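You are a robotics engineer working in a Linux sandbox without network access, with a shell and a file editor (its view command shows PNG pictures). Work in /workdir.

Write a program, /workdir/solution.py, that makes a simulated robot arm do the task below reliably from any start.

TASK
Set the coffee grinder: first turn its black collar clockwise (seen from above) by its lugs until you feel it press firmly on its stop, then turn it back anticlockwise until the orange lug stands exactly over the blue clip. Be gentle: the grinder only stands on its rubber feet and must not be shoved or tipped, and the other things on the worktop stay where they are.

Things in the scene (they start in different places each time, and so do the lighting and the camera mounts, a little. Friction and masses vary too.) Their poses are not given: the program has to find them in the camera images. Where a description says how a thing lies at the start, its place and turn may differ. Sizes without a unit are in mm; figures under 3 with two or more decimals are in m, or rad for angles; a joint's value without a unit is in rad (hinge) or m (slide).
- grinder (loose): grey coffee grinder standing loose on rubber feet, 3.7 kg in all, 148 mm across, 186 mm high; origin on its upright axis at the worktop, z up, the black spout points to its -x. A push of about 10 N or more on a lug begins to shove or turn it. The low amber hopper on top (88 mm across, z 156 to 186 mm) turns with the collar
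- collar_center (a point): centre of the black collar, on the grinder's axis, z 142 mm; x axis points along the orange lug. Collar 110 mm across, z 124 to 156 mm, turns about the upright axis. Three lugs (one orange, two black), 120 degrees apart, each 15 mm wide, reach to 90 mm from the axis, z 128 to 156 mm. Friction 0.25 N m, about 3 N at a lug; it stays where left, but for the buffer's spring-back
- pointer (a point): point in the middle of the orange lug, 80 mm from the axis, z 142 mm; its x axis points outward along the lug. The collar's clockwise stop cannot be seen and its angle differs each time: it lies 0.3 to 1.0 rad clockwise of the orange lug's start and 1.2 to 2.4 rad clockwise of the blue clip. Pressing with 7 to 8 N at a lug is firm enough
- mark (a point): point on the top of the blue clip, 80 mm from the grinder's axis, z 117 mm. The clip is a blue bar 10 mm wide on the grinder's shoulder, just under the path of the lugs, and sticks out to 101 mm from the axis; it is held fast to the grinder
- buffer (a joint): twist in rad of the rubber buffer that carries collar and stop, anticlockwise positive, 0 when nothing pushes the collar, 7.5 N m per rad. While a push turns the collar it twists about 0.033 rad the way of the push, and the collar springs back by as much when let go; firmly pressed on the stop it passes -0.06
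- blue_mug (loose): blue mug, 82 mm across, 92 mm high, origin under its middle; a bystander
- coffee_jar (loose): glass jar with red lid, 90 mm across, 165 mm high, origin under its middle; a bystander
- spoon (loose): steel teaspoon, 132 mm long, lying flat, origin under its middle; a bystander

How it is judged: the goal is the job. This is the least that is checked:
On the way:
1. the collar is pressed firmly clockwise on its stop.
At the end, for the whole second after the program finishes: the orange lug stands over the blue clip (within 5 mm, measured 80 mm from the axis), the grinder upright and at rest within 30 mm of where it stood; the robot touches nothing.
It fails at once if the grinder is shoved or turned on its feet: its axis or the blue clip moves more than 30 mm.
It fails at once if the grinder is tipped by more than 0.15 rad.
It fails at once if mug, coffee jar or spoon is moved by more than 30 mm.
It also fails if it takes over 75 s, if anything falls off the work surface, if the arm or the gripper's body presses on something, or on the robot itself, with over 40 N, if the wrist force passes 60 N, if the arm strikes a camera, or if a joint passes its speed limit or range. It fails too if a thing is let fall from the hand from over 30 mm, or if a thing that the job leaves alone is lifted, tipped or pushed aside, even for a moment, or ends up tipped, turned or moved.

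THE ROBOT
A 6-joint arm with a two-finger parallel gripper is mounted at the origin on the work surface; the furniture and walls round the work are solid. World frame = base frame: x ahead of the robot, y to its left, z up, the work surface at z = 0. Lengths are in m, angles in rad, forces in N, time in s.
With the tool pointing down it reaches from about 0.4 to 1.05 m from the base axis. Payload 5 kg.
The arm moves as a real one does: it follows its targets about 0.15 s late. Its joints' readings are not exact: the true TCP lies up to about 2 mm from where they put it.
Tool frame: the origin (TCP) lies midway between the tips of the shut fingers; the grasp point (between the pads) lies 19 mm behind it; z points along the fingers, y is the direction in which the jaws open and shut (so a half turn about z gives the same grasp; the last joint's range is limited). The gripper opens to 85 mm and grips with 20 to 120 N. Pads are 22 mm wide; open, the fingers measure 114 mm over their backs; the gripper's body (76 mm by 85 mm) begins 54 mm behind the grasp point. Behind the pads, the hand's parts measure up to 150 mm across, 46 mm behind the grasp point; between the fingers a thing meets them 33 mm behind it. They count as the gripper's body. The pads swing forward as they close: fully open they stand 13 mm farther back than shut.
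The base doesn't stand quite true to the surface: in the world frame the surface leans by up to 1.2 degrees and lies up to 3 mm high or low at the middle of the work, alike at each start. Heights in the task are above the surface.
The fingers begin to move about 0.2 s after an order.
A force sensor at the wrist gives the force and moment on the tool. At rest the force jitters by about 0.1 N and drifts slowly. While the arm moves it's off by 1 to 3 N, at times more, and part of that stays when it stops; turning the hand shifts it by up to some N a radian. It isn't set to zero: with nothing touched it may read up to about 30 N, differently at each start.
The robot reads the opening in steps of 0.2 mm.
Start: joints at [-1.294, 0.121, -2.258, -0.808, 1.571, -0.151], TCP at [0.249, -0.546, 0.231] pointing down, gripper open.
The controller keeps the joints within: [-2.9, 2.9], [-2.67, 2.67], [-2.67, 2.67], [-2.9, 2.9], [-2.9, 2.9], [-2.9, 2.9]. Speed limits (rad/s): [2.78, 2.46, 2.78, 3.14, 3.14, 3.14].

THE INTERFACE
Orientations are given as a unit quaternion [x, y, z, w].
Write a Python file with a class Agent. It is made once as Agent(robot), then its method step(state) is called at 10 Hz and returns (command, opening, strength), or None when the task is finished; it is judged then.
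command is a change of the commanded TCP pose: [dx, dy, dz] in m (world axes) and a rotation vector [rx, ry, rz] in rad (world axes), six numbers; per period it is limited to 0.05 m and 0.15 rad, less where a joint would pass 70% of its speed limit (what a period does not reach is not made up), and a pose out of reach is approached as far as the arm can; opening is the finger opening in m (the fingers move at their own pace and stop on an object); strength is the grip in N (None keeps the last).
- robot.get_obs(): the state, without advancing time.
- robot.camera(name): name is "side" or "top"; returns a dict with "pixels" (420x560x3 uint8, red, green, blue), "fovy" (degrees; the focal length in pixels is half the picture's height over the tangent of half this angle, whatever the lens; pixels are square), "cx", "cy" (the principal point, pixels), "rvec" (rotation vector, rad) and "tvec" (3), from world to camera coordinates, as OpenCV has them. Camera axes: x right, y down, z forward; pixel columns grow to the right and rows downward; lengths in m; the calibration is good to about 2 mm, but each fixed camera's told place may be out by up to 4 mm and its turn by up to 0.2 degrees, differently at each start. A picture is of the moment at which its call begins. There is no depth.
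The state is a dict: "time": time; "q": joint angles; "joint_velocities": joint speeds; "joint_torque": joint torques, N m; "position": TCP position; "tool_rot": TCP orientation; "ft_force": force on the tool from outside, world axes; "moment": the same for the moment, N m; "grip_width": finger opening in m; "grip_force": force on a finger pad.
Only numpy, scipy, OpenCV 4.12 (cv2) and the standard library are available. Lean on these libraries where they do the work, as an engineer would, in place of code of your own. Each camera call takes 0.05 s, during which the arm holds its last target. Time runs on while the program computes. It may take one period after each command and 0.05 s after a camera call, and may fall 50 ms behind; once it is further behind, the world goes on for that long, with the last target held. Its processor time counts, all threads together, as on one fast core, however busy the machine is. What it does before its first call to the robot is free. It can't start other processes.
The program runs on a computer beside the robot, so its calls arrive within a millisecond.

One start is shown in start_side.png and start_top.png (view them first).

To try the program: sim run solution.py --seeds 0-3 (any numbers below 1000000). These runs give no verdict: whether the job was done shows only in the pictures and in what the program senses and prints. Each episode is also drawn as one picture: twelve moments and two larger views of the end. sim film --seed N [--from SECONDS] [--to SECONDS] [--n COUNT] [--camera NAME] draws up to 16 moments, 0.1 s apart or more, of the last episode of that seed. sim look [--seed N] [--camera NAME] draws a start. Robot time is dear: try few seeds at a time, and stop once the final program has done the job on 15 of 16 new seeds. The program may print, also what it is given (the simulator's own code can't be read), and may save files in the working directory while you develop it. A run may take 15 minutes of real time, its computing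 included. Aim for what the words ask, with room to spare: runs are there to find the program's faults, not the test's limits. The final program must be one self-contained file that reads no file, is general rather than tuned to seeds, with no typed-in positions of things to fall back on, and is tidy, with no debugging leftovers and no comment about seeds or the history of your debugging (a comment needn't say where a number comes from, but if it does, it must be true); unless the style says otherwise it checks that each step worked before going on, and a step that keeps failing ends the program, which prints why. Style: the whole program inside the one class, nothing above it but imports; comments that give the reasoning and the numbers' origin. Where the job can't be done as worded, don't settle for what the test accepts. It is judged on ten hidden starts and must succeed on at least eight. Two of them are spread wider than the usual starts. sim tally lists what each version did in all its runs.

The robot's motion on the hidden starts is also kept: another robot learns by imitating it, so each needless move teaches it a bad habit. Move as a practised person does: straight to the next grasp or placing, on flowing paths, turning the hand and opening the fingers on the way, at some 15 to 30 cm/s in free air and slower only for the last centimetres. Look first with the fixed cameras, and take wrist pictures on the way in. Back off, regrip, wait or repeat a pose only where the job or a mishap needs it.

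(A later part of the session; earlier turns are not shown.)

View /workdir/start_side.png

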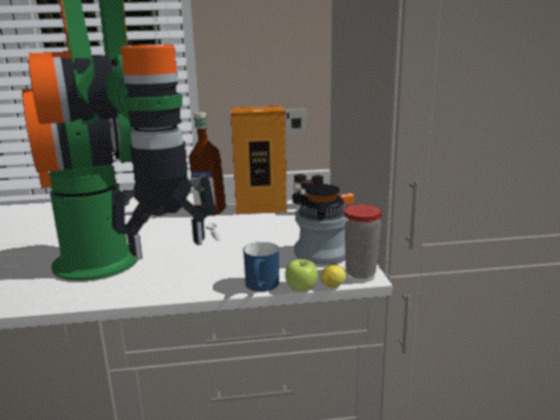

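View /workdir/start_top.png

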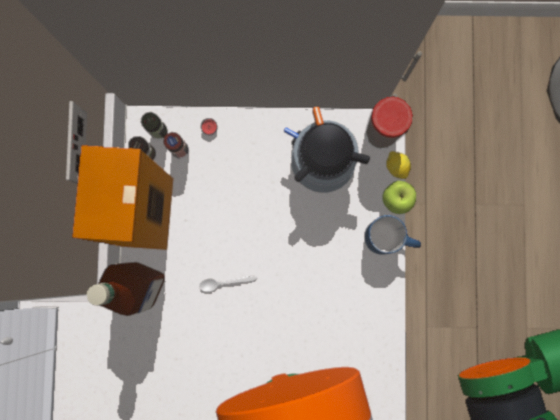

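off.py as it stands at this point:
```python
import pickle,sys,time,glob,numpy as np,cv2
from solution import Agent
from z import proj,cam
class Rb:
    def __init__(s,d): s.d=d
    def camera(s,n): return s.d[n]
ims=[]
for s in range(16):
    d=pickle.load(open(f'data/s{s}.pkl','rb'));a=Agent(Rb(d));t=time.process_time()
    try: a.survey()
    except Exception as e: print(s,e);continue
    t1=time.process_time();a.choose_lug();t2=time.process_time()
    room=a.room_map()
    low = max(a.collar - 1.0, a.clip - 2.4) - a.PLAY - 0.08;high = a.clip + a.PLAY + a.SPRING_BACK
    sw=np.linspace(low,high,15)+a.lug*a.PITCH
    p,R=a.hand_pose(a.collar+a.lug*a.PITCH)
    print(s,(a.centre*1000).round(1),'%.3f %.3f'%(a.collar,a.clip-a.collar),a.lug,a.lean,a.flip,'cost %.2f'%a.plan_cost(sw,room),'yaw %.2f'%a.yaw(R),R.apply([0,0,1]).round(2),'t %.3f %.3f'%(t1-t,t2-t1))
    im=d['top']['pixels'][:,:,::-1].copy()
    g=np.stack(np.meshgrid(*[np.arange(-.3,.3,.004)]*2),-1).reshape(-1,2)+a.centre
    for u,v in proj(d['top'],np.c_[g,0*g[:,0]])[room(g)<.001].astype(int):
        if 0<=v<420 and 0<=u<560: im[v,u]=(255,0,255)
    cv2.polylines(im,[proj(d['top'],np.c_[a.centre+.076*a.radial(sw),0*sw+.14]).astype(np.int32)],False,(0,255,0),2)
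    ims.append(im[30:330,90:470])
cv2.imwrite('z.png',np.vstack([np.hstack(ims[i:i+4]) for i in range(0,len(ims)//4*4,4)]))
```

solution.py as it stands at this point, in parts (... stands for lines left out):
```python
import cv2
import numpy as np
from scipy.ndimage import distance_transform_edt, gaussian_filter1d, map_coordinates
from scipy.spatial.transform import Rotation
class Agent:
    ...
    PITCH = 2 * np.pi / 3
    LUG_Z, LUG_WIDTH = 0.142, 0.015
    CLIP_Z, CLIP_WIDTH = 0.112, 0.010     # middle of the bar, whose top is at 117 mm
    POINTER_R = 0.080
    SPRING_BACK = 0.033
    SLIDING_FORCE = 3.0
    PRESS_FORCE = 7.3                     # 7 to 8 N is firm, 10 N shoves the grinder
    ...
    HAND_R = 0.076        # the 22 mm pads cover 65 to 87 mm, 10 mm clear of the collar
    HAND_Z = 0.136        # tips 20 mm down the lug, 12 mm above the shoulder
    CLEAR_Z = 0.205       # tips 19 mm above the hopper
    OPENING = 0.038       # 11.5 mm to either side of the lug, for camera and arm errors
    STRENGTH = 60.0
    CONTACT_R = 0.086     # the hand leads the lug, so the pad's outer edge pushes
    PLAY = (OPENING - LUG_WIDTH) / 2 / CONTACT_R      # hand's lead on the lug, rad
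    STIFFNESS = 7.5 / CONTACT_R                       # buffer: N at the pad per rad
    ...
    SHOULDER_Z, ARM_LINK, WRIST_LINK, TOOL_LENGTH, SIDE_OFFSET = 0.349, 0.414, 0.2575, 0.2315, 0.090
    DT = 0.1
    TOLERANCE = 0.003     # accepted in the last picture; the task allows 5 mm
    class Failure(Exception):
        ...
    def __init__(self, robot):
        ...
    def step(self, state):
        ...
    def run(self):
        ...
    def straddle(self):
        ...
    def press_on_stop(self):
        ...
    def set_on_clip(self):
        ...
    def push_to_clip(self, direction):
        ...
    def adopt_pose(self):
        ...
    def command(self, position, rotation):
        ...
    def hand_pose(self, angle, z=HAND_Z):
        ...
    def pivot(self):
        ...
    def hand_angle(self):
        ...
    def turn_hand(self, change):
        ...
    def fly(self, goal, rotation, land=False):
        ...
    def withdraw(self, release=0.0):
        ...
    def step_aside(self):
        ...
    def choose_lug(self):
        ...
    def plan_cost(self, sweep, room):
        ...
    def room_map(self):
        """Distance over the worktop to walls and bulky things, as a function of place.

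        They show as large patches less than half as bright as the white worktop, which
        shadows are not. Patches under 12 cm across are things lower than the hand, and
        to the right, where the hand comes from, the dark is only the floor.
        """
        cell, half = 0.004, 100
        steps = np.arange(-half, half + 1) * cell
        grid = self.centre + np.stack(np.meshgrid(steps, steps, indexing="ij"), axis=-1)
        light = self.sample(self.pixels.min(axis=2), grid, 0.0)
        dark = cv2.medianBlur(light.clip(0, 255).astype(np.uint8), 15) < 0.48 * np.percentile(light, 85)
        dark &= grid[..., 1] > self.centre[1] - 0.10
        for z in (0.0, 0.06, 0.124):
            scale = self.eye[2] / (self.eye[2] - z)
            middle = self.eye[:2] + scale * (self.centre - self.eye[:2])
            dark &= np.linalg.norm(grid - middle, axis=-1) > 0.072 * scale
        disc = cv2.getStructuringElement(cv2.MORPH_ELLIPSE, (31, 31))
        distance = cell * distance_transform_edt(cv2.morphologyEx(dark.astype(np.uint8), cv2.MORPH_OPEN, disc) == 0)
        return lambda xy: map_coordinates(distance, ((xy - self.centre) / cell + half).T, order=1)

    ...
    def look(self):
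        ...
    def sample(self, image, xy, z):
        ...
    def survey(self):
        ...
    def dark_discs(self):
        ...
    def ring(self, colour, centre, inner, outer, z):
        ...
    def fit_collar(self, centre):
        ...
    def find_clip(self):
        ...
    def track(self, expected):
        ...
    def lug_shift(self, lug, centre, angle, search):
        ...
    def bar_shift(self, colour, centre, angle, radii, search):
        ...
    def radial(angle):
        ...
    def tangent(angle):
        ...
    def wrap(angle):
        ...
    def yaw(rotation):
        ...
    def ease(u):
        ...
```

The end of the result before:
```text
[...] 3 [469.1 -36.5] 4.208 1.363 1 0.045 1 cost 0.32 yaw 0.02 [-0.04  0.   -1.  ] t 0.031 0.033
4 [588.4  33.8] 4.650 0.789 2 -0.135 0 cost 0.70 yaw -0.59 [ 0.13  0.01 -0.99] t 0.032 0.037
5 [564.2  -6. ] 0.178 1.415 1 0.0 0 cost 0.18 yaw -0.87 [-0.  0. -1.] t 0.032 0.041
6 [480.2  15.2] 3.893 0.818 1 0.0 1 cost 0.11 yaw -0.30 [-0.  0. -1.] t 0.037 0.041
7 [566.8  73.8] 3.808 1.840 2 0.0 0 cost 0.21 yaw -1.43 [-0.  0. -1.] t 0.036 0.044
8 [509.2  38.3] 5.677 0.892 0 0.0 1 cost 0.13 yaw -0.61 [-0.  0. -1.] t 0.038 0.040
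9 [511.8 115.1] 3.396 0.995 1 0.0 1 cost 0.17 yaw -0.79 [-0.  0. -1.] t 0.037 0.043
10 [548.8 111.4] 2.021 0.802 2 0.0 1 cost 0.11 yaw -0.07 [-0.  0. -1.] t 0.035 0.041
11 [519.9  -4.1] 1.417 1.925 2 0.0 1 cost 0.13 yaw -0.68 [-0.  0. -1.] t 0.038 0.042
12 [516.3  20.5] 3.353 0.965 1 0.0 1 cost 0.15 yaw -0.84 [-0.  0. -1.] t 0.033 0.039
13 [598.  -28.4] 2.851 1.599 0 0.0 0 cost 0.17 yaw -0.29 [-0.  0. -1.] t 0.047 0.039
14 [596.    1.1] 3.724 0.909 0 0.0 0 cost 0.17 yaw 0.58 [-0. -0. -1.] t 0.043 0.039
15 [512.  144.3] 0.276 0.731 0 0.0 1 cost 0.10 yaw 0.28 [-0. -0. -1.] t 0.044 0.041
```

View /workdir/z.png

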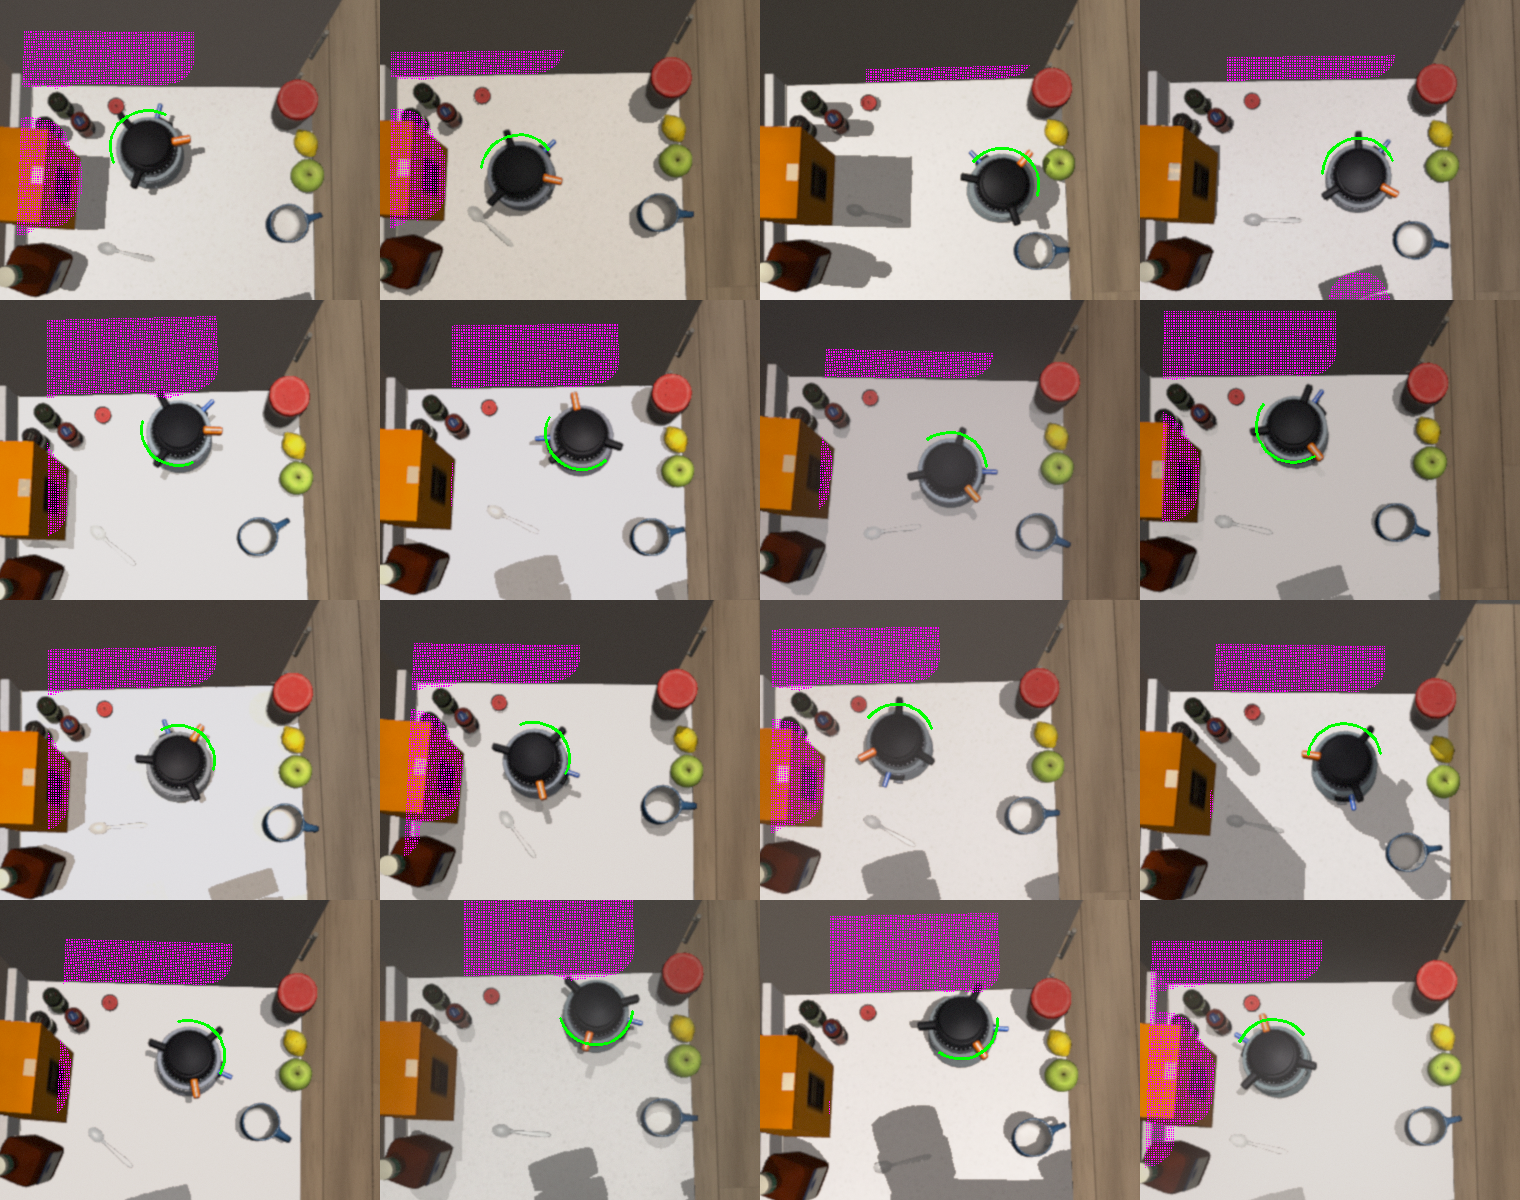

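```bash
cd /workdir; python3 - <<'E'
s=open('solution.py').read()
a=s.index("        dark = cv2.medianBlur"); b=s.index("        disc = cv2.getStr")
s=s[:a]+'''        dark = (light < 0.42 * np.percentile(light, 85)) & (grid[..., 1] > self.centre[1] - 0.14)
        for z in (0.0, 0.06, 0.124):      # blank out the grinder itself
            scale = self.eye[2] / (self.eye[2] - z)
            middle = self.eye[:2] + scale * (self.centre - self.eye[:2])
            dark &= np.linalg.norm(grid - middle, axis=-1) > 0.074 * scale
        dark = cv2.medianBlur(dark.astype(np.uint8), 15)      # fills in labels
'''+s[b:]
s=s.replace("cv2.morphologyEx(dark.astype(np.uint8),","cv2.morphologyEx(dark,")
open('solution.py','w').write(s)
E
python3 off.py | cut -c1-70; sim run dev.py --seeds 6; sim run dev.py --seeds 2
cat > pl.py <<'E'
import pickle,sys,numpy as np,glob,os
np.set_printoptions(precision=3,suppress=True,linewidth=200)
for n in sys.argv[1:]:
    d=pickle.load(open(n,'rb')); print(n); z=None
    for i,(st,ph,a,h) in enumerate(d['log']):
        if ph=='press' and z is None: z=st
    for i,(st,ph,a,h) in enumerate(d['log']):
        if i<24 or ph=='audit': continue
        t=np.array([-np.sin(h),np.cos(h)]);u=np.array([t[1],-t[0]]);F=st['ft_force']-z['ft_force'];M=st['moment']-z['moment']
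        print('%.2f %s %.3f %.3f z%.1f Ft %.2f Fr %.2f Fz %.2f Mr %.3f Mz %.3f w%.1f g%.1f'%(st['time'],ph,a,h,st['position'][2]*1000,F[:2]@t,F[:2]@u,F[2],M[:2]@u,M[2],st['grip_width']*1000,st['grip_force']))
    for t,h,l in d['tr']: print('%.2f %.3f'%(t,h),[None if x is None else round((x-h+d['lug']*2.0944)*80,1) for x in l])
E
python3 pl.py logs/*
```

```text
0 [544.9 123.9] 4.913 1.129 1 0.0 1 cost 0.15 yaw 0.72 [-0. -0. -1.] t
1 [464.5 119.8] 4.478 0.985 1 0.0 1 cost 0.11 yaw 0.29 [-0. -0. -1.] t
2 [448.5 -86.1] 5.546 1.440 0 0.135 1 cost 0.67 yaw -0.74 [-0.13  0.03
3 [469.1 -36.5] 4.208 1.363 1 0.045 1 cost 0.32 yaw 0.02 [-0.04  0.   
4 [588.4  33.8] 4.650 0.789 2 0.0 0 cost 0.16 yaw -0.59 [-0.  0. -1.] 
5 [564.2  -6. ] 0.178 1.415 1 0.0 0 cost 0.18 yaw -0.87 [-0.  0. -1.] 
6 [480.2  15.2] 3.893 0.818 1 0.0 1 cost 0.11 yaw -0.30 [-0.  0. -1.] 
7 [566.8  73.8] 3.808 1.840 2 0.0 0 cost 0.21 yaw -1.43 [-0.  0. -1.] 
8 [509.2  38.3] 5.677 0.892 0 0.0 1 cost 0.13 yaw -0.61 [-0.  0. -1.] 
9 [511.8 115.1] 3.396 0.995 1 0.0 1 cost 0.17 yaw -0.79 [-0.  0. -1.] 
10 [548.8 111.4] 2.021 0.802 2 0.0 1 cost 0.11 yaw -0.07 [-0.  0. -1.]
11 [519.9  -4.1] 1.417 1.925 2 0.0 1 cost 0.13 yaw -0.68 [-0.  0. -1.]
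12 [516.3  20.5] 3.353 0.965 1 0.0 1 cost 0.15 yaw -0.84 [-0.  0. -1.]
13 [598.  -28.4] 2.851 1.599 0 0.0 0 cost 0.17 yaw -0.29 [-0.  0. -1.]
14 [596.    1.1] 3.724 0.909 0 0.0 0 cost 0.17 yaw 0.58 [-0. -0. -1.] 
15 [512.  144.3] 0.276 0.731 0 0.0 1 cost 0.10 yaw 0.28 [-0. -0. -1.] 
seed 6: ran (16.8 s)
  peaks (forces smoothed over 0.04 s; joint_speed as a share of its limit): {'wrist_N': 8.17, 'joint_speed': 0.28}
  printed:
    Set: the orange lug is -0.5 mm from the clip.
    AUDIT t=13.8 lug 1 lean 0.00 ok True moved [ 0.2 -0. ] err -0.6 mm; clip tip -0.2
    /workdir/logs/480_015.pkl
seed 6 drawn, picture: /workdir/pics/film_18_6.png
1 run
seed 2: ran (14.75 s)
  peaks (forces smoothed over 0.04 s; joint_speed as a share of its limit): {'wrist_N': 8.13, 'joint_speed': 0.28}
  printed:
    Set: the orange lug is -0.5 mm from the clip.
    AUDIT t=11.7 lug 0 lean 0.14 ok True moved [ 0.3 -0.5] err -0.7 mm; clip tip None
    /workdir/logs/448_086.pkl
seed 2 drawn, picture: /workdir/pics/film_19_2.png
1 run
logs/448_086.pkl
2.45 start 5.546 5.537 z185.1 Ft 0.04 Fr -0.50 Fz 0.11 Mr 0.001 Mz 0.001 w38.0 g0.0
2.55 start 5.546 5.534 z174.3 Ft -0.48 Fr -0.77 Fz 0.78 Mr -0.012 Mz 0.006 w38.0 g0.0
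2.65 start 5.546 5.532 z163.9 Ft 0.63 Fr -0.61 Fz -0.56 Mr -0.015 Mz -0.003 w38.0 g0.0
2.75 start 5.546 5.531 z154.0 Ft 0.94 Fr -0.92 Fz -1.08 Mr -0.019 Mz 0.001 w38.0 g0.0
2.85 start 5.546 5.530 z145.3 Ft 0.30 Fr -1.15 Fz -0.31 Mr -0.006 Mz -0.002 w38.0 g0.0
2.95 start 5.546 5.530 z139.0 Ft -0.13 Fr -0.23 Fz 0.04 Mr -0.008 Mz -0.003 w38.0 g0.0
3.05 press 5.526 5.534 z136.2 Ft 0.00 Fr 0.00 Fz 0.00 Mr 0.000 Mz 0.000 w38.0 g0.0
3.15 press 5.506 5.539 z136.5 Ft 0.51 Fr 0.12 Fz 0.36 Mr -0.013 Mz 0.004 w38.0 g0.0
3.25 press 5.486 5.538 z137.2 Ft 0.14 Fr -0.33 Fz 0.27 Mr -0.005 Mz -0.000 w38.0 g0.0
3.35 press 5.466 5.524 z137.4 Ft 0.39 Fr 0.45 Fz 0.65 Mr -0.005 Mz -0.003 w38.0 g0.0
3.45 press 5.446 5.501 z137.1 Ft 0.40 Fr -0.87 Fz 0.17 Mr -0.010 Mz 0.006 w38.0 g0.0
3.55 press 5.426 5.478 z136.7 Ft 0.80 Fr -0.14 Fz 0.16 Mr -0.013 Mz 0.005 w38.0 g0.0
3.65 press 5.406 5.456 z136.5 Ft 0.01 Fr 0.22 Fz 0.01 Mr -0.015 Mz -0.002 w38.0 g0.0
3.75 press 5.386 5.435 z136.5 Ft 0.29 Fr -0.71 Fz 0.55 Mr -0.008 Mz -0.001 w38.0 g0.0
3.85 press 5.366 5.414 z136.5 Ft 0.15 Fr -0.78 Fz 1.06 Mr -0.015 Mz 0.003 w38.0 g0.0
3.95 press 5.346 5.394 z136.5 Ft 0.94 Fr -0.30 Fz 0.41 Mr -0.012 Mz -0.000 w38.0 g0.0
4.05 press 5.326 5.375 z136.5 Ft 2.23 Fr 0.55 Fz -0.28 Mr 0.255 Mz -0.003 w38.0 g0.7
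4.15 press 5.306 5.356 z136.6 Ft 2.70 Fr -1.24 Fz 0.65 Mr 0.528 Mz -0.022 w38.0 g1.4
4.25 press 5.286 5.336 z136.6 Ft 3.53 Fr -0.63 Fz 0.63 Mr 0.551 Mz -0.015 w38.0 g1.5
4.35 press 5.266 5.316 z136.6 Ft 3.12 Fr -0.61 Fz 0.52 Mr 0.564 Mz -0.022 w38.0 g1.5
4.45 press 5.246 5.295 z136.6 Ft 3.70 Fr -0.65 Fz 1.16 Mr 0.572 Mz -0.022 w38.0 g1.5
4.55 press 5.226 5.275 z136.6 Ft 3.49 Fr -0.25 Fz 1.18 Mr 0.582 Mz -0.021 w38.0 g1.5
4.65 press 5.206 5.255 z136.6 Ft 3.37 Fr 0.69 Fz 1.99 Mr 0.596 Mz -0.018 w38.0 g1.5
4.75 press 5.186 5.235 z136.6 Ft 3.76 Fr 0.65 Fz 1.90 Mr 0.612 Mz -0.014 w38.0 g1.5
4.85 press 5.166 5.215 z136.6 Ft 3.95 Fr 0.41 Fz 1.56 Mr 0.626 Mz -0.011 w38.0 g1.5
4.95 press 5.146 5.195 z136.6 Ft 3.44 Fr 0.87 Fz 1.80 Mr 0.632 Mz -0.008 w38.0 g1.5
5.05 press 5.126 5.175 z136.6 Ft 3.08 Fr 0.64 Fz 1.85 Mr 0.636 Mz -0.010 w38.0 g1.5
5.15 press 5.106 5.155 z136.5 Ft 2.95 Fr 1.58 Fz 2.00 Mr 0.644 Mz -0.007 w38.0 g1.5
5.25 press 5.086 5.135 z136.5 Ft 4.01 Fr 1.11 Fz 2.42 Mr 0.645 Mz -0.010 w38.0 g1.5
5.35 press 5.066 5.114 z136.5 Ft 3.70 Fr 1.19 Fz 1.89 Mr 0.654 Mz -0.004 w38.0 g1.6
5.45 press 5.046 5.095 z136.5 Ft 3.31 Fr 1.39 Fz 1.70 Mr 0.654 Mz -0.006 w38.0 g1.5
5.55 press 5.026 5.075 z136.5 Ft 3.16 Fr 1.26 Fz 2.14 Mr 0.664 Mz 0.009 w38.0 g1.6
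5.65 press 5.006 5.055 z136.5 Ft 3.59 Fr 1.14 Fz 1.55 Mr 0.664 Mz 0.004 w38.0 g1.6
5.75 press 4.986 5.035 z136.5 Ft 3.90 Fr 2.21 Fz 1.97 Mr 0.674 Mz 0.011 w38.0 g1.6
5.85 press 4.966 5.015 z136.5 Ft 3.10 Fr 2.17 Fz 1.96 Mr 0.665 Mz 0.010 w38.0 g1.6
5.95 press 4.946 4.995 z136.5 Ft 3.27 Fr 1.71 Fz 1.36 Mr 0.679 Mz 0.007 w38.0 g1.6
6.05 press 4.926 4.975 z136.5 Ft 2.95 Fr 1.28 Fz 2.34 Mr 0.681 Mz 0.013 w38.0 g1.6
6.15 press 4.906 4.955 z136.5 Ft 3.68 Fr 1.18 Fz 1.38 Mr 0.690 Mz 0.016 w38.0 g1.6
6.25 press 4.886 4.935 z136.5 Ft 3.46 Fr 2.48 Fz 1.37 Mr 0.694 Mz 0.022 w38.0 g1.6
6.35 press 4.866 4.915 z136.5 Ft 4.55 Fr 0.75 Fz 1.42 Mr 0.844 Mz 0.021 w38.0 g2.0
6.45 press 4.882 4.897 z136.6 Ft 6.28 Fr 1.95 Fz 1.37 Mr 1.135 Mz 0.025 w38.0 g2.7
6.55 press 4.882 4.881 z136.6 Ft 7.47 Fr 2.22 Fz 0.14 Mr 1.374 Mz 0.024 w38.0 g3.3
6.65 press 4.882 4.877 z136.7 Ft 7.14 Fr 2.35 Fz -0.92 Mr 1.416 Mz 0.033 w38.0 g3.3
6.75 press 4.882 4.877 z136.7 Ft 7.42 Fr 2.23 Fz -0.65 Mr 1.416 Mz 0.026 w38.0 g3.3
6.85 press 4.882 4.877 z136.7 Ft 7.36 Fr 2.54 Fz -0.47 Mr 1.425 Mz 0.026 w38.0 g3.3
6.95 press 4.882 4.877 z136.7 Ft 7.35 Fr 2.40 Fz -0.80 Mr 1.425 Mz 0.027 w38.0 g3.3
7.05 press 4.882 4.877 z136.7 Ft 7.24 Fr 2.60 Fz -0.59 Mr 1.419 Mz 0.030 w38.0 g3.3
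7.15 back 4.897 4.877 z136.7 Ft 7.17 Fr 2.22 Fz -0.45 Mr 1.418 Mz 0.026 w38.0 g3.3
7.25 back 4.927 4.877 z136.7 Ft 7.08 Fr 2.62 Fz -0.59 Mr 1.425 Mz 0.025 w38.0 g3.3
7.35 back 4.972 4.880 z136.7 Ft 6.54 Fr 3.38 Fz 0.51 Mr 1.390 Mz 0.026 w38.0 g3.2
7.45 back 5.032 4.899 z136.8 Ft 5.15 Fr 3.28 Fz -0.81 Mr 1.024 Mz 0.028 w38.0 g2.3
7.55 back 5.107 4.933 z136.6 Ft 2.39 Fr 1.46 Fz 0.31 Mr 0.382 Mz 0.022 w38.0 g0.9
7.65 back 5.197 4.981 z136.3 Ft -0.52 Fr 0.27 Fz 0.41 Mr 0.001 Mz 0.014 w38.0 g0.0
7.75 back 5.297 5.045 z136.2 Ft -0.29 Fr -0.22 Fz -1.17 Mr 0.001 Mz 0.012 w38.0 g0.0
7.85 back 5.397 5.128 z136.2 Ft -2.25 Fr 0.68 Fz -0.35 Mr -0.004 Mz 0.005 w38.0 g0.0
7.95 back 5.497 5.221 z136.1 Ft -3.48 Fr -1.19 Fz 0.22 Mr -0.412 Mz -0.012 w38.0 g1.2
8.05 back 5.597 5.319 z136.0 Ft -2.53 Fr -2.38 Fz 4.53 Mr -0.634 Mz -0.030 w38.0 g1.7
8.15 back 5.697 5.419 z136.0 Ft -3.14 Fr -0.90 Fz 4.19 Mr -0.603 Mz -0.027 w38.0 g1.6
8.25 back 5.797 5.519 z136.0 Ft -1.97 Fr -2.21 Fz 3.08 Mr -0.591 Mz -0.029 w38.0 g1.6
8.35 back 5.897 5.620 z136.0 Ft -2.05 Fr -1.93 Fz 2.83 Mr -0.587 Mz -0.012 w38.0 g1.5
8.45 back 5.997 5.720 z136.0 Ft -3.18 Fr 0.64 Fz 1.95 Mr -0.567 Mz -0.011 w38.0 g1.5
8.55 back 6.097 5.821 z136.1 Ft -1.08 Fr -0.50 Fz 2.09 Mr -0.563 Mz -0.004 w38.0 g1.4
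8.65 back 6.197 5.922 z136.1 Ft -2.69 Fr -0.93 Fz 2.69 Mr -0.558 Mz 0.002 w38.0 g1.4
8.75 back 6.297 6.023 z136.1 Ft -1.87 Fr -0.04 Fz 1.59 Mr -0.552 Mz 0.004 w38.0 g1.4
8.85 back 6.397 6.125 z136.1 Ft -2.75 Fr -2.33 Fz 3.47 Mr -0.547 Mz -0.008 w38.0 g1.5
8.95 back 6.497 6.224 z136.1 Ft -2.25 Fr -4.29 Fz 0.23 Mr -0.448 Mz -0.031 w38.0 g1.4
9.05 back 6.597 6.323 z136.0 Ft -2.83 Fr -2.70 Fz 2.90 Mr -0.484 Mz -0.017 w38.0 g1.4
9.15 back 6.697 6.424 z136.0 Ft -3.77 Fr 0.01 Fz 2.38 Mr -0.533 Mz -0.000 w38.0 g1.5
9.25 back 6.797 6.525 z136.1 Ft -1.36 Fr -0.28 Fz 2.20 Mr -0.500 Mz 0.003 w38.0 g1.5
9.35 back 6.883 6.627 z136.2 Ft -2.16 Fr 0.54 Fz 3.58 Mr -0.493 Mz -0.001 w38.0 g1.5
9.50 back 6.948 6.759 z136.3 Ft -3.11 Fr -0.66 Fz 0.77 Mr -0.474 Mz -0.010 w38.0 g1.5
9.60 back 6.999 6.827 z136.3 Ft -4.01 Fr -1.25 Fz 0.25 Mr -0.441 Mz -0.013 w38.0 g1.5
9.75 back 7.039 6.919 z136.3 Ft -3.12 Fr 0.10 Fz 0.86 Mr -0.450 Mz -0.021 w38.0 g1.5
9.85 back 7.071 6.961 z136.3 Ft -2.07 Fr -0.44 Fz 0.27 Mr -0.417 Mz -0.015 w38.0 g1.5
10.00 back 7.096 7.019 z136.3 Ft -1.41 Fr -1.12 Fz 1.48 Mr -0.399 Mz -0.026 w38.0 g1.4
10.10 back 7.116 7.047 z136.3 Ft -2.20 Fr -2.63 Fz -0.44 Mr -0.321 Mz -0.026 w38.0 g1.3
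10.25 back 7.132 7.085 z136.3 Ft -2.17 Fr -3.28 Fz 0.03 Mr -0.302 Mz -0.021 w38.0 g1.3
10.35 back 7.144 7.102 z136.3 Ft -1.61 Fr -2.55 Fz -0.71 Mr -0.304 Mz -0.030 w38.0 g1.3
10.45 back 7.153 7.119 z136.4 Ft -1.43 Fr -2.65 Fz -0.69 Mr -0.297 Mz -0.028 w38.0 g1.3
10.55 back 7.153 7.134 z136.4 Ft -1.59 Fr -1.96 Fz -0.93 Mr -0.314 Mz -0.031 w38.0 g1.3
10.65 back 7.153 7.144 z136.5 Ft -1.79 Fr -2.01 Fz -1.40 Mr -0.306 Mz -0.026 w38.0 g1.3
10.75 up 7.139 7.148 z136.5 Ft -1.61 Fr -1.98 Fz -1.50 Mr -0.309 Mz -0.021 w38.0 g1.3
10.85 up 7.106 7.148 z136.5 Ft -1.83 Fr -2.01 Fz -1.14 Mr -0.319 Mz -0.021 w38.0 g1.3
10.95 up 7.066 7.149 z136.5 Ft -2.17 Fr -0.88 Fz 0.01 Mr -0.356 Mz -0.029 w38.0 g1.4
11.05 up 7.033 7.147 z137.1 Ft -1.26 Fr 1.53 Fz -1.58 Mr -0.356 Mz -0.028 w38.0 g1.2
11.15 up 7.019 7.118 z142.7 Ft 1.59 Fr 0.51 Fz -0.87 Mr 0.130 Mz -0.047 w38.0 g0.0
11.25 up 7.019 7.074 z154.6 Ft 1.16 Fr -0.47 Fz -0.59 Mr 0.116 Mz -0.048 w38.0 g0.0
11.35 up 7.019 7.041 z169.9 Ft 1.25 Fr -1.01 Fz -1.09 Mr 0.119 Mz -0.047 w38.0 g0.0
11.45 up 7.019 7.022 z185.4 Ft 0.67 Fr 0.90 Fz 1.29 Mr 0.134 Mz -0.053 w38.0 g0.0
11.55 up 7.019 7.012 z198.3 Ft 0.47 Fr 0.52 Fz 1.13 Mr 0.134 Mz -0.037 w38.0 g0.0
9.35 6.627 [None, None, np.float64(-10.0)]
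9.60 6.827 [None, None, np.float64(-10.6)]
9.85 6.961 [None, None, np.float64(-10.8)]
10.10 7.047 [None, None, np.float64(-10.8)]
11.65 7.006 [None, None, np.float64(-2.3)]
logs/480_015.pkl
2.45 start 5.987 5.195 z208.1 Ft -0.81 Fr -0.65 Fz 0.19 Mr 0.023 Mz -0.003 w38.0 g0.0
2.55 start 5.987 5.389 z207.2 Ft 0.14 Fr 0.44 Fz 1.55 Mr 0.025 Mz -0.001 w38.0 g0.0
2.65 start 5.987 5.590 z206.5 Ft -0.29 Fr -0.00 Fz 1.71 Mr 0.027 Mz 0.003 w38.0 g0.0
2.75 start 5.987 5.767 z205.6 Ft 0.01 Fr -0.08 Fz -0.50 Mr 0.031 Mz 0.006 w38.0 g0.0
2.85 start 5.987 5.892 z202.7 Ft 0.46 Fr -0.51 Fz 0.53 Mr 0.037 Mz 0.003 w38.0 g0.0
2.95 start 5.987 5.955 z196.0 Ft 0.05 Fr -1.06 Fz -0.82 Mr 0.030 Mz 0.000 w38.0 g0.0
3.05 start 5.987 5.974 z187.4 Ft 1.07 Fr -0.19 Fz 0.79 Mr 0.012 Mz 0.001 w38.0 g0.0
3.15 start 5.987 5.975 z177.1 Ft 2.21 Fr -0.63 Fz 0.87 Mr -0.001 Mz -0.001 w38.0 g0.0
3.25 start 5.987 5.974 z166.6 Ft 0.49 Fr -0.74 Fz 0.81 Mr 0.008 Mz 0.009 w38.0 g0.0
3.35 start 5.987 5.973 z156.4 Ft 1.49 Fr -0.06 Fz 0.92 Mr -0.007 Mz 0.007 w38.0 g0.0
3.45 start 5.987 5.973 z147.2 Ft 0.81 Fr -0.31 Fz 1.08 Mr 0.002 Mz 0.002 w38.0 g0.0
3.55 start 5.987 5.973 z140.1 Ft -0.79 Fr 0.27 Fz -1.04 Mr 0.001 Mz 0.007 w38.0 g0.0
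3.65 start 5.987 5.976 z136.4 Ft 0.04 Fr -0.29 Fz -0.52 Mr 0.001 Mz 0.000 w38.0 g0.0
3.75 press 5.967 5.980 z136.2 Ft 0.00 Fr 0.00 Fz 0.00 Mr 0.000 Mz 0.000 w38.0 g0.0
3.85 press 5.947 5.983 z137.2 Ft 0.44 Fr -0.34 Fz -0.27 Mr 0.004 Mz 0.003 w38.0 g0.0
3.95 press 5.927 5.980 z137.7 Ft 0.82 Fr 0.16 Fz -0.17 Mr 0.027 Mz 0.000 w38.0 g0.0
4.05 press 5.907 5.963 z137.4 Ft 0.33 Fr -0.30 Fz 0.07 Mr 0.006 Mz 0.004 w38.0 g0.0
4.15 press 5.887 5.938 z136.9 Ft 0.82 Fr 0.40 Fz -0.50 Mr 0.005 Mz 0.006 w38.0 g0.0
4.25 press 5.867 5.914 z136.5 Ft 0.87 Fr 0.31 Fz 0.02 Mr 0.010 Mz -0.008 w38.0 g0.0
4.35 press 5.847 5.893 z136.4 Ft 1.24 Fr -0.29 Fz 0.22 Mr 0.006 Mz -0.009 w38.0 g0.0
4.45 press 5.827 5.873 z136.5 Ft 1.34 Fr -0.21 Fz -0.06 Mr 0.015 Mz -0.004 w38.0 g0.0
4.55 press 5.807 5.853 z136.5 Ft 1.33 Fr -1.08 Fz -0.14 Mr 0.222 Mz 0.012 w38.0 g0.6
4.65 press 5.787 5.834 z136.5 Ft 2.79 Fr -1.12 Fz 0.21 Mr 0.473 Mz 0.036 w38.0 g1.3
4.75 press 5.767 5.815 z136.5 Ft 3.00 Fr -0.96 Fz 0.48 Mr 0.508 Mz 0.047 w38.0 g1.4
4.85 press 5.747 5.794 z136.5 Ft 3.40 Fr -1.34 Fz 0.29 Mr 0.510 Mz 0.043 w38.0 g1.4
4.95 press 5.727 5.774 z136.5 Ft 3.22 Fr -1.77 Fz 0.54 Mr 0.502 Mz 0.056 w38.0 g1.4
5.05 press 5.707 5.754 z136.5 Ft 2.94 Fr -1.95 Fz 1.01 Mr 0.497 Mz 0.052 w38.0 g1.4
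5.15 press 5.687 5.734 z136.5 Ft 3.43 Fr -1.79 Fz 0.28 Mr 0.495 Mz 0.055 w38.0 g1.4
5.25 press 5.667 5.714 z136.5 Ft 2.71 Fr -2.42 Fz 0.32 Mr 0.494 Mz 0.059 w38.0 g1.3
5.35 press 5.647 5.694 z136.5 Ft 3.32 Fr -1.95 Fz 0.46 Mr 0.481 Mz 0.059 w38.0 g1.3
5.45 press 5.627 5.674 z136.5 Ft 3.27 Fr -2.02 Fz 1.21 Mr 0.470 Mz 0.069 w38.0 g1.3
5.55 press 5.607 5.654 z136.5 Ft 2.86 Fr -2.41 Fz 2.44 Mr 0.474 Mz 0.081 w38.0 g1.3
5.65 press 5.587 5.634 z136.5 Ft 3.38 Fr -3.13 Fz 1.54 Mr 0.473 Mz 0.078 w38.0 g1.3
5.75 press 5.567 5.614 z136.5 Ft 2.73 Fr -3.45 Fz 1.63 Mr 0.467 Mz 0.073 w38.0 g1.3
5.85 press 5.547 5.594 z136.5 Ft 2.34 Fr -3.18 Fz 1.39 Mr 0.469 Mz 0.081 w38.0 g1.3
5.95 press 5.527 5.574 z136.5 Ft 3.54 Fr -2.74 Fz 1.26 Mr 0.481 Mz 0.076 w38.0 g1.2
6.05 press 5.507 5.554 z136.5 Ft 3.01 Fr -2.58 Fz 1.66 Mr 0.496 Mz 0.072 w38.0 g1.2
6.15 press 5.487 5.534 z136.5 Ft 3.01 Fr -2.89 Fz 1.06 Mr 0.481 Mz 0.077 w38.0 g1.2
6.25 press 5.467 5.514 z136.5 Ft 3.12 Fr -2.98 Fz 2.08 Mr 0.484 Mz 0.079 w38.0 g1.2
6.35 press 5.447 5.494 z136.5 Ft 3.20 Fr -3.34 Fz 1.48 Mr 0.481 Mz 0.083 w38.0 g1.3
6.45 press 5.427 5.474 z136.5 Ft 2.54 Fr -3.07 Fz 1.17 Mr 0.474 Mz 0.095 w38.0 g1.3
6.55 press 5.407 5.454 z136.5 Ft 2.30 Fr -2.69 Fz 1.38 Mr 0.470 Mz 0.093 w38.0 g1.3
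6.65 press 5.387 5.434 z136.5 Ft 2.32 Fr -3.37 Fz 0.76 Mr 0.477 Mz 0.092 w38.0 g1.3
6.75 press 5.367 5.414 z136.5 Ft 3.70 Fr -3.33 Fz 0.87 Mr 0.472 Mz 0.096 w38.0 g1.3
6.85 press 5.347 5.394 z136.5 Ft 3.23 Fr -3.22 Fz 1.61 Mr 0.475 Mz 0.101 w38.0 g1.3
6.95 press 5.327 5.375 z136.5 Ft 3.35 Fr -2.46 Fz 1.68 Mr 0.498 Mz 0.086 w38.0 g1.2
7.05 press 5.307 5.355 z136.5 Ft 3.20 Fr -3.14 Fz 1.33 Mr 0.484 Mz 0.098 w38.0 g1.2
7.15 press 5.287 5.335 z136.5 Ft 3.05 Fr -2.29 Fz 1.20 Mr 0.483 Mz 0.108 w38.0 g1.2
7.25 press 5.267 5.315 z136.5 Ft 2.99 Fr -2.65 Fz 0.44 Mr 0.495 Mz 0.099 w38.0 g1.2
7.35 press 5.247 5.295 z136.5 Ft 3.00 Fr -2.89 Fz 1.54 Mr 0.480 Mz 0.113 w38.0 g1.2
7.45 press 5.227 5.275 z136.5 Ft 3.17 Fr -2.73 Fz 1.36 Mr 0.492 Mz 0.110 w38.0 g1.2
7.55 press 5.207 5.255 z136.5 Ft 2.70 Fr -2.30 Fz 0.50 Mr 0.488 Mz 0.118 w38.0 g1.2
7.65 press 5.187 5.235 z136.5 Ft 3.36 Fr -2.55 Fz 0.65 Mr 0.499 Mz 0.114 w38.0 g1.2
7.75 press 5.167 5.215 z136.5 Ft 3.40 Fr -2.22 Fz 1.08 Mr 0.499 Mz 0.120 w38.0 g1.2
7.85 press 5.147 5.196 z136.5 Ft 3.19 Fr -2.65 Fz 1.41 Mr 0.495 Mz 0.125 w38.0 g1.2
7.95 press 5.127 5.176 z136.5 Ft 3.04 Fr -2.12 Fz 1.13 Mr 0.496 Mz 0.121 w38.0 g1.2
8.05 press 5.107 5.156 z136.5 Ft 3.24 Fr -2.31 Fz 0.46 Mr 0.481 Mz 0.134 w38.0 g1.2
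8.15 press 5.087 5.136 z136.5 Ft 2.97 Fr -2.57 Fz 1.34 Mr 0.496 Mz 0.142 w38.0 g1.2
8.25 press 5.067 5.116 z136.5 Ft 3.89 Fr -2.62 Fz -0.28 Mr 0.500 Mz 0.130 w38.0 g1.2
8.35 press 5.047 5.096 z136.5 Ft 2.98 Fr -2.13 Fz 1.36 Mr 0.491 Mz 0.138 w38.0 g1.2
8.45 press 5.027 5.076 z136.5 Ft 3.27 Fr -2.93 Fz 0.84 Mr 0.483 Mz 0.145 w38.0 g1.2
8.55 press 5.007 5.056 z136.5 Ft 3.11 Fr -2.44 Fz 1.29 Mr 0.501 Mz 0.140 w38.0 g1.2
8.65 press 4.987 5.036 z136.5 Ft 4.35 Fr -2.87 Fz 1.14 Mr 0.643 Mz 0.157 w38.0 g1.6
8.75 press 4.967 5.017 z136.5 Ft 5.18 Fr -3.57 Fz 0.58 Mr 0.881 Mz 0.198 w38.0 g2.2
8.85 press 4.986 4.997 z136.5 Ft 6.51 Fr -4.00 Fz -0.05 Mr 1.103 Mz 0.226 w38.0 g2.9
8.95 press 4.986 4.980 z136.6 Ft 7.52 Fr -4.57 Fz -0.81 Mr 1.322 Mz 0.234 w38.0 g3.5
9.05 press 4.986 4.978 z136.6 Ft 8.14 Fr -3.78 Fz -1.45 Mr 1.340 Mz 0.227 w38.0 g3.6
9.15 press 4.986 4.978 z136.6 Ft 8.12 Fr -3.65 Fz -1.52 Mr 1.358 Mz 0.224 w38.0 g3.6
9.25 press 4.986 4.978 z136.6 Ft 8.24 Fr -3.50 Fz -1.55 Mr 1.359 Mz 0.221 w38.0 g3.6
9.35 press 4.986 4.978 z136.6 Ft 8.34 Fr -3.31 Fz -1.64 Mr 1.363 Mz 0.228 w38.0 g3.6
9.45 press 4.986 4.978 z136.6 Ft 8.30 Fr -3.40 Fz -1.64 Mr 1.360 Mz 0.222 w38.0 g3.6
9.55 back 5.001 4.977 z136.6 Ft 8.00 Fr -3.45 Fz -1.56 Mr 1.356 Mz 0.226 w38.0 g3.6
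9.65 back 5.031 4.978 z136.6 Ft 8.33 Fr -3.29 Fz -1.49 Mr 1.370 Mz 0.215 w38.0 g3.6
9.75 back 5.076 4.982 z136.7 Ft 7.06 Fr -3.16 Fz -2.79 Mr 1.221 Mz 0.218 w38.0 g3.3
9.85 back 5.136 5.002 z136.7 Ft 5.33 Fr -3.09 Fz -2.37 Mr 0.949 Mz 0.189 w38.0 g2.6
9.95 back 5.211 5.039 z136.7 Ft 2.21 Fr -1.23 Fz -2.40 Mr 0.453 Mz 0.133 w38.0 g1.2
10.05 back 5.301 5.089 z136.6 Ft 0.49 Fr 0.01 Fz 0.62 Mr 0.012 Mz 0.063 w38.0 g0.0
10.15 back 5.401 5.155 z136.6 Ft 1.31 Fr 0.57 Fz 1.12 Mr 0.012 Mz 0.064 w38.0 g0.0
10.25 back 5.501 5.237 z136.6 Ft 0.69 Fr 0.11 Fz 0.79 Mr 0.014 Mz 0.054 w38.0 g0.0
10.35 back 5.601 5.330 z136.6 Ft 0.61 Fr -1.02 Fz -1.24 Mr 0.011 Mz 0.036 w38.0 g0.0
10.45 back 5.701 5.427 z136.5 Ft -1.96 Fr -0.27 Fz 1.27 Mr -0.592 Mz -0.009 w38.0 g1.6
10.55 back 5.801 5.526 z136.6 Ft -1.49 Fr 0.97 Fz 2.06 Mr -0.639 Mz -0.002 w38.0 g1.7
10.65 back 5.901 5.625 z136.6 Ft -4.74 Fr 2.79 Fz 2.17 Mr -0.665 Mz 0.009 w38.0 g1.7
10.75 back 6.001 5.724 z136.7 Ft -5.19 Fr 3.65 Fz 0.50 Mr -0.710 Mz 0.020 w38.0 g1.9
10.85 back 6.101 5.823 z136.8 Ft -4.08 Fr 4.68 Fz 1.45 Mr -0.753 Mz 0.034 w38.0 g2.0
10.95 back 6.201 5.923 z136.8 Ft -5.11 Fr 4.08 Fz 1.36 Mr -0.796 Mz 0.046 w38.0 g2.1
11.05 back 6.301 6.023 z136.8 Ft -3.98 Fr 3.20 Fz 0.09 Mr -0.780 Mz 0.057 w38.0 g2.1
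11.15 back 6.401 6.123 z136.7 Ft -2.89 Fr 5.14 Fz 0.45 Mr -0.724 Mz 0.032 w38.0 g1.7
11.25 back 6.501 6.224 z136.7 Ft -4.40 Fr 2.89 Fz -0.84 Mr -0.714 Mz 0.052 w38.0 g1.7
11.35 back 6.601 6.325 z136.7 Ft -2.90 Fr 2.72 Fz -1.12 Mr -0.710 Mz 0.066 w38.0 g1.7
11.50 back 6.694 6.455 z136.6 Ft -3.23 Fr 0.22 Fz -2.23 Mr -0.554 Mz 0.032 w38.0 g1.5
11.60 back 6.767 6.530 z136.3 Ft -4.25 Fr 1.07 Fz 0.74 Mr -0.681 Mz 0.063 w38.0 g1.6
11.75 back 6.823 6.648 z136.4 Ft -4.37 Fr 3.01 Fz -0.82 Mr -0.680 Mz 0.107 w38.0 g1.6
11.85 back 6.866 6.708 z136.5 Ft -4.60 Fr 2.82 Fz -1.36 Mr -0.654 Mz 0.114 w38.0 g1.6
12.00 back 6.900 6.785 z136.5 Ft -4.10 Fr 1.10 Fz -1.19 Mr -0.678 Mz 0.130 w38.0 g1.6
12.10 back 6.927 6.821 z136.5 Ft -3.67 Fr 1.23 Fz -1.52 Mr -0.664 Mz 0.139 w38.0 g1.6
12.25 back 6.948 6.871 z136.5 Ft -4.38 Fr 1.17 Fz -1.72 Mr -0.664 Mz 0.150 w38.0 g1.6
12.35 back 6.964 6.899 z136.5 Ft -4.56 Fr 0.53 Fz -1.35 Mr -0.619 Mz 0.139 w38.0 g1.5
12.50 back 6.977 6.935 z136.4 Ft -3.26 Fr 0.40 Fz -1.74 Mr -0.595 Mz 0.145 w38.0 g1.5
12.60 back 6.985 6.950 z136.4 Ft -3.90 Fr -0.81 Fz -2.30 Mr -0.564 Mz 0.145 w38.0 g1.5
12.70 back 6.985 6.964 z136.4 Ft -2.62 Fr -1.26 Fz -2.51 Mr -0.551 Mz 0.140 w38.0 g1.5
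12.80 back 6.985 6.975 z136.4 Ft -2.54 Fr -1.20 Fz -2.69 Mr -0.545 Mz 0.146 w38.0 g1.4
12.90 up 6.971 6.980 z136.4 Ft -2.62 Fr -0.95 Fz -3.00 Mr -0.527 Mz 0.140 w38.0 g1.4
13.00 up 6.938 6.980 z136.4 Ft -2.89 Fr -1.07 Fz -3.04 Mr -0.516 Mz 0.140 w38.0 g1.4
13.10 up 6.898 6.980 z136.4 Ft -3.33 Fr 0.68 Fz -2.03 Mr -0.586 Mz 0.158 w38.0 g1.4
13.20 up 6.865 6.973 z136.9 Ft -1.25 Fr 0.97 Fz -2.50 Mr -0.376 Mz 0.165 w38.0 g0.9
13.30 up 6.851 6.941 z142.5 Ft -0.79 Fr -1.51 Fz -1.70 Mr -0.024 Mz 0.151 w38.0 g0.0
13.40 up 6.851 6.895 z155.0 Ft -0.21 Fr -0.83 Fz -1.28 Mr -0.027 Mz 0.146 w38.0 g0.0
13.50 up 6.851 6.864 z170.6 Ft 1.17 Fr -0.67 Fz -0.67 Mr -0.038 Mz 0.137 w38.0 g0.0
13.60 up 6.851 6.850 z186.3 Ft 1.28 Fr 0.36 Fz -0.56 Mr -0.025 Mz 0.133 w38.0 g0.0
13.70 up 6.851 6.843 z199.4 Ft 0.05 Fr -0.94 Fz 0.03 Mr -0.021 Mz 0.137 w38.0 g0.0
11.35 6.325 [np.float64(-11.9), None, None]
11.60 6.530 [np.float64(-11.5), None, None]
11.85 6.708 [np.float64(-11.7), None, None]
12.10 6.821 [np.float64(-11.9), None, None]
12.35 6.899 [np.float64(-11.6), None, None]
13.80 6.839 [np.float64(-3.3), None, None]
```

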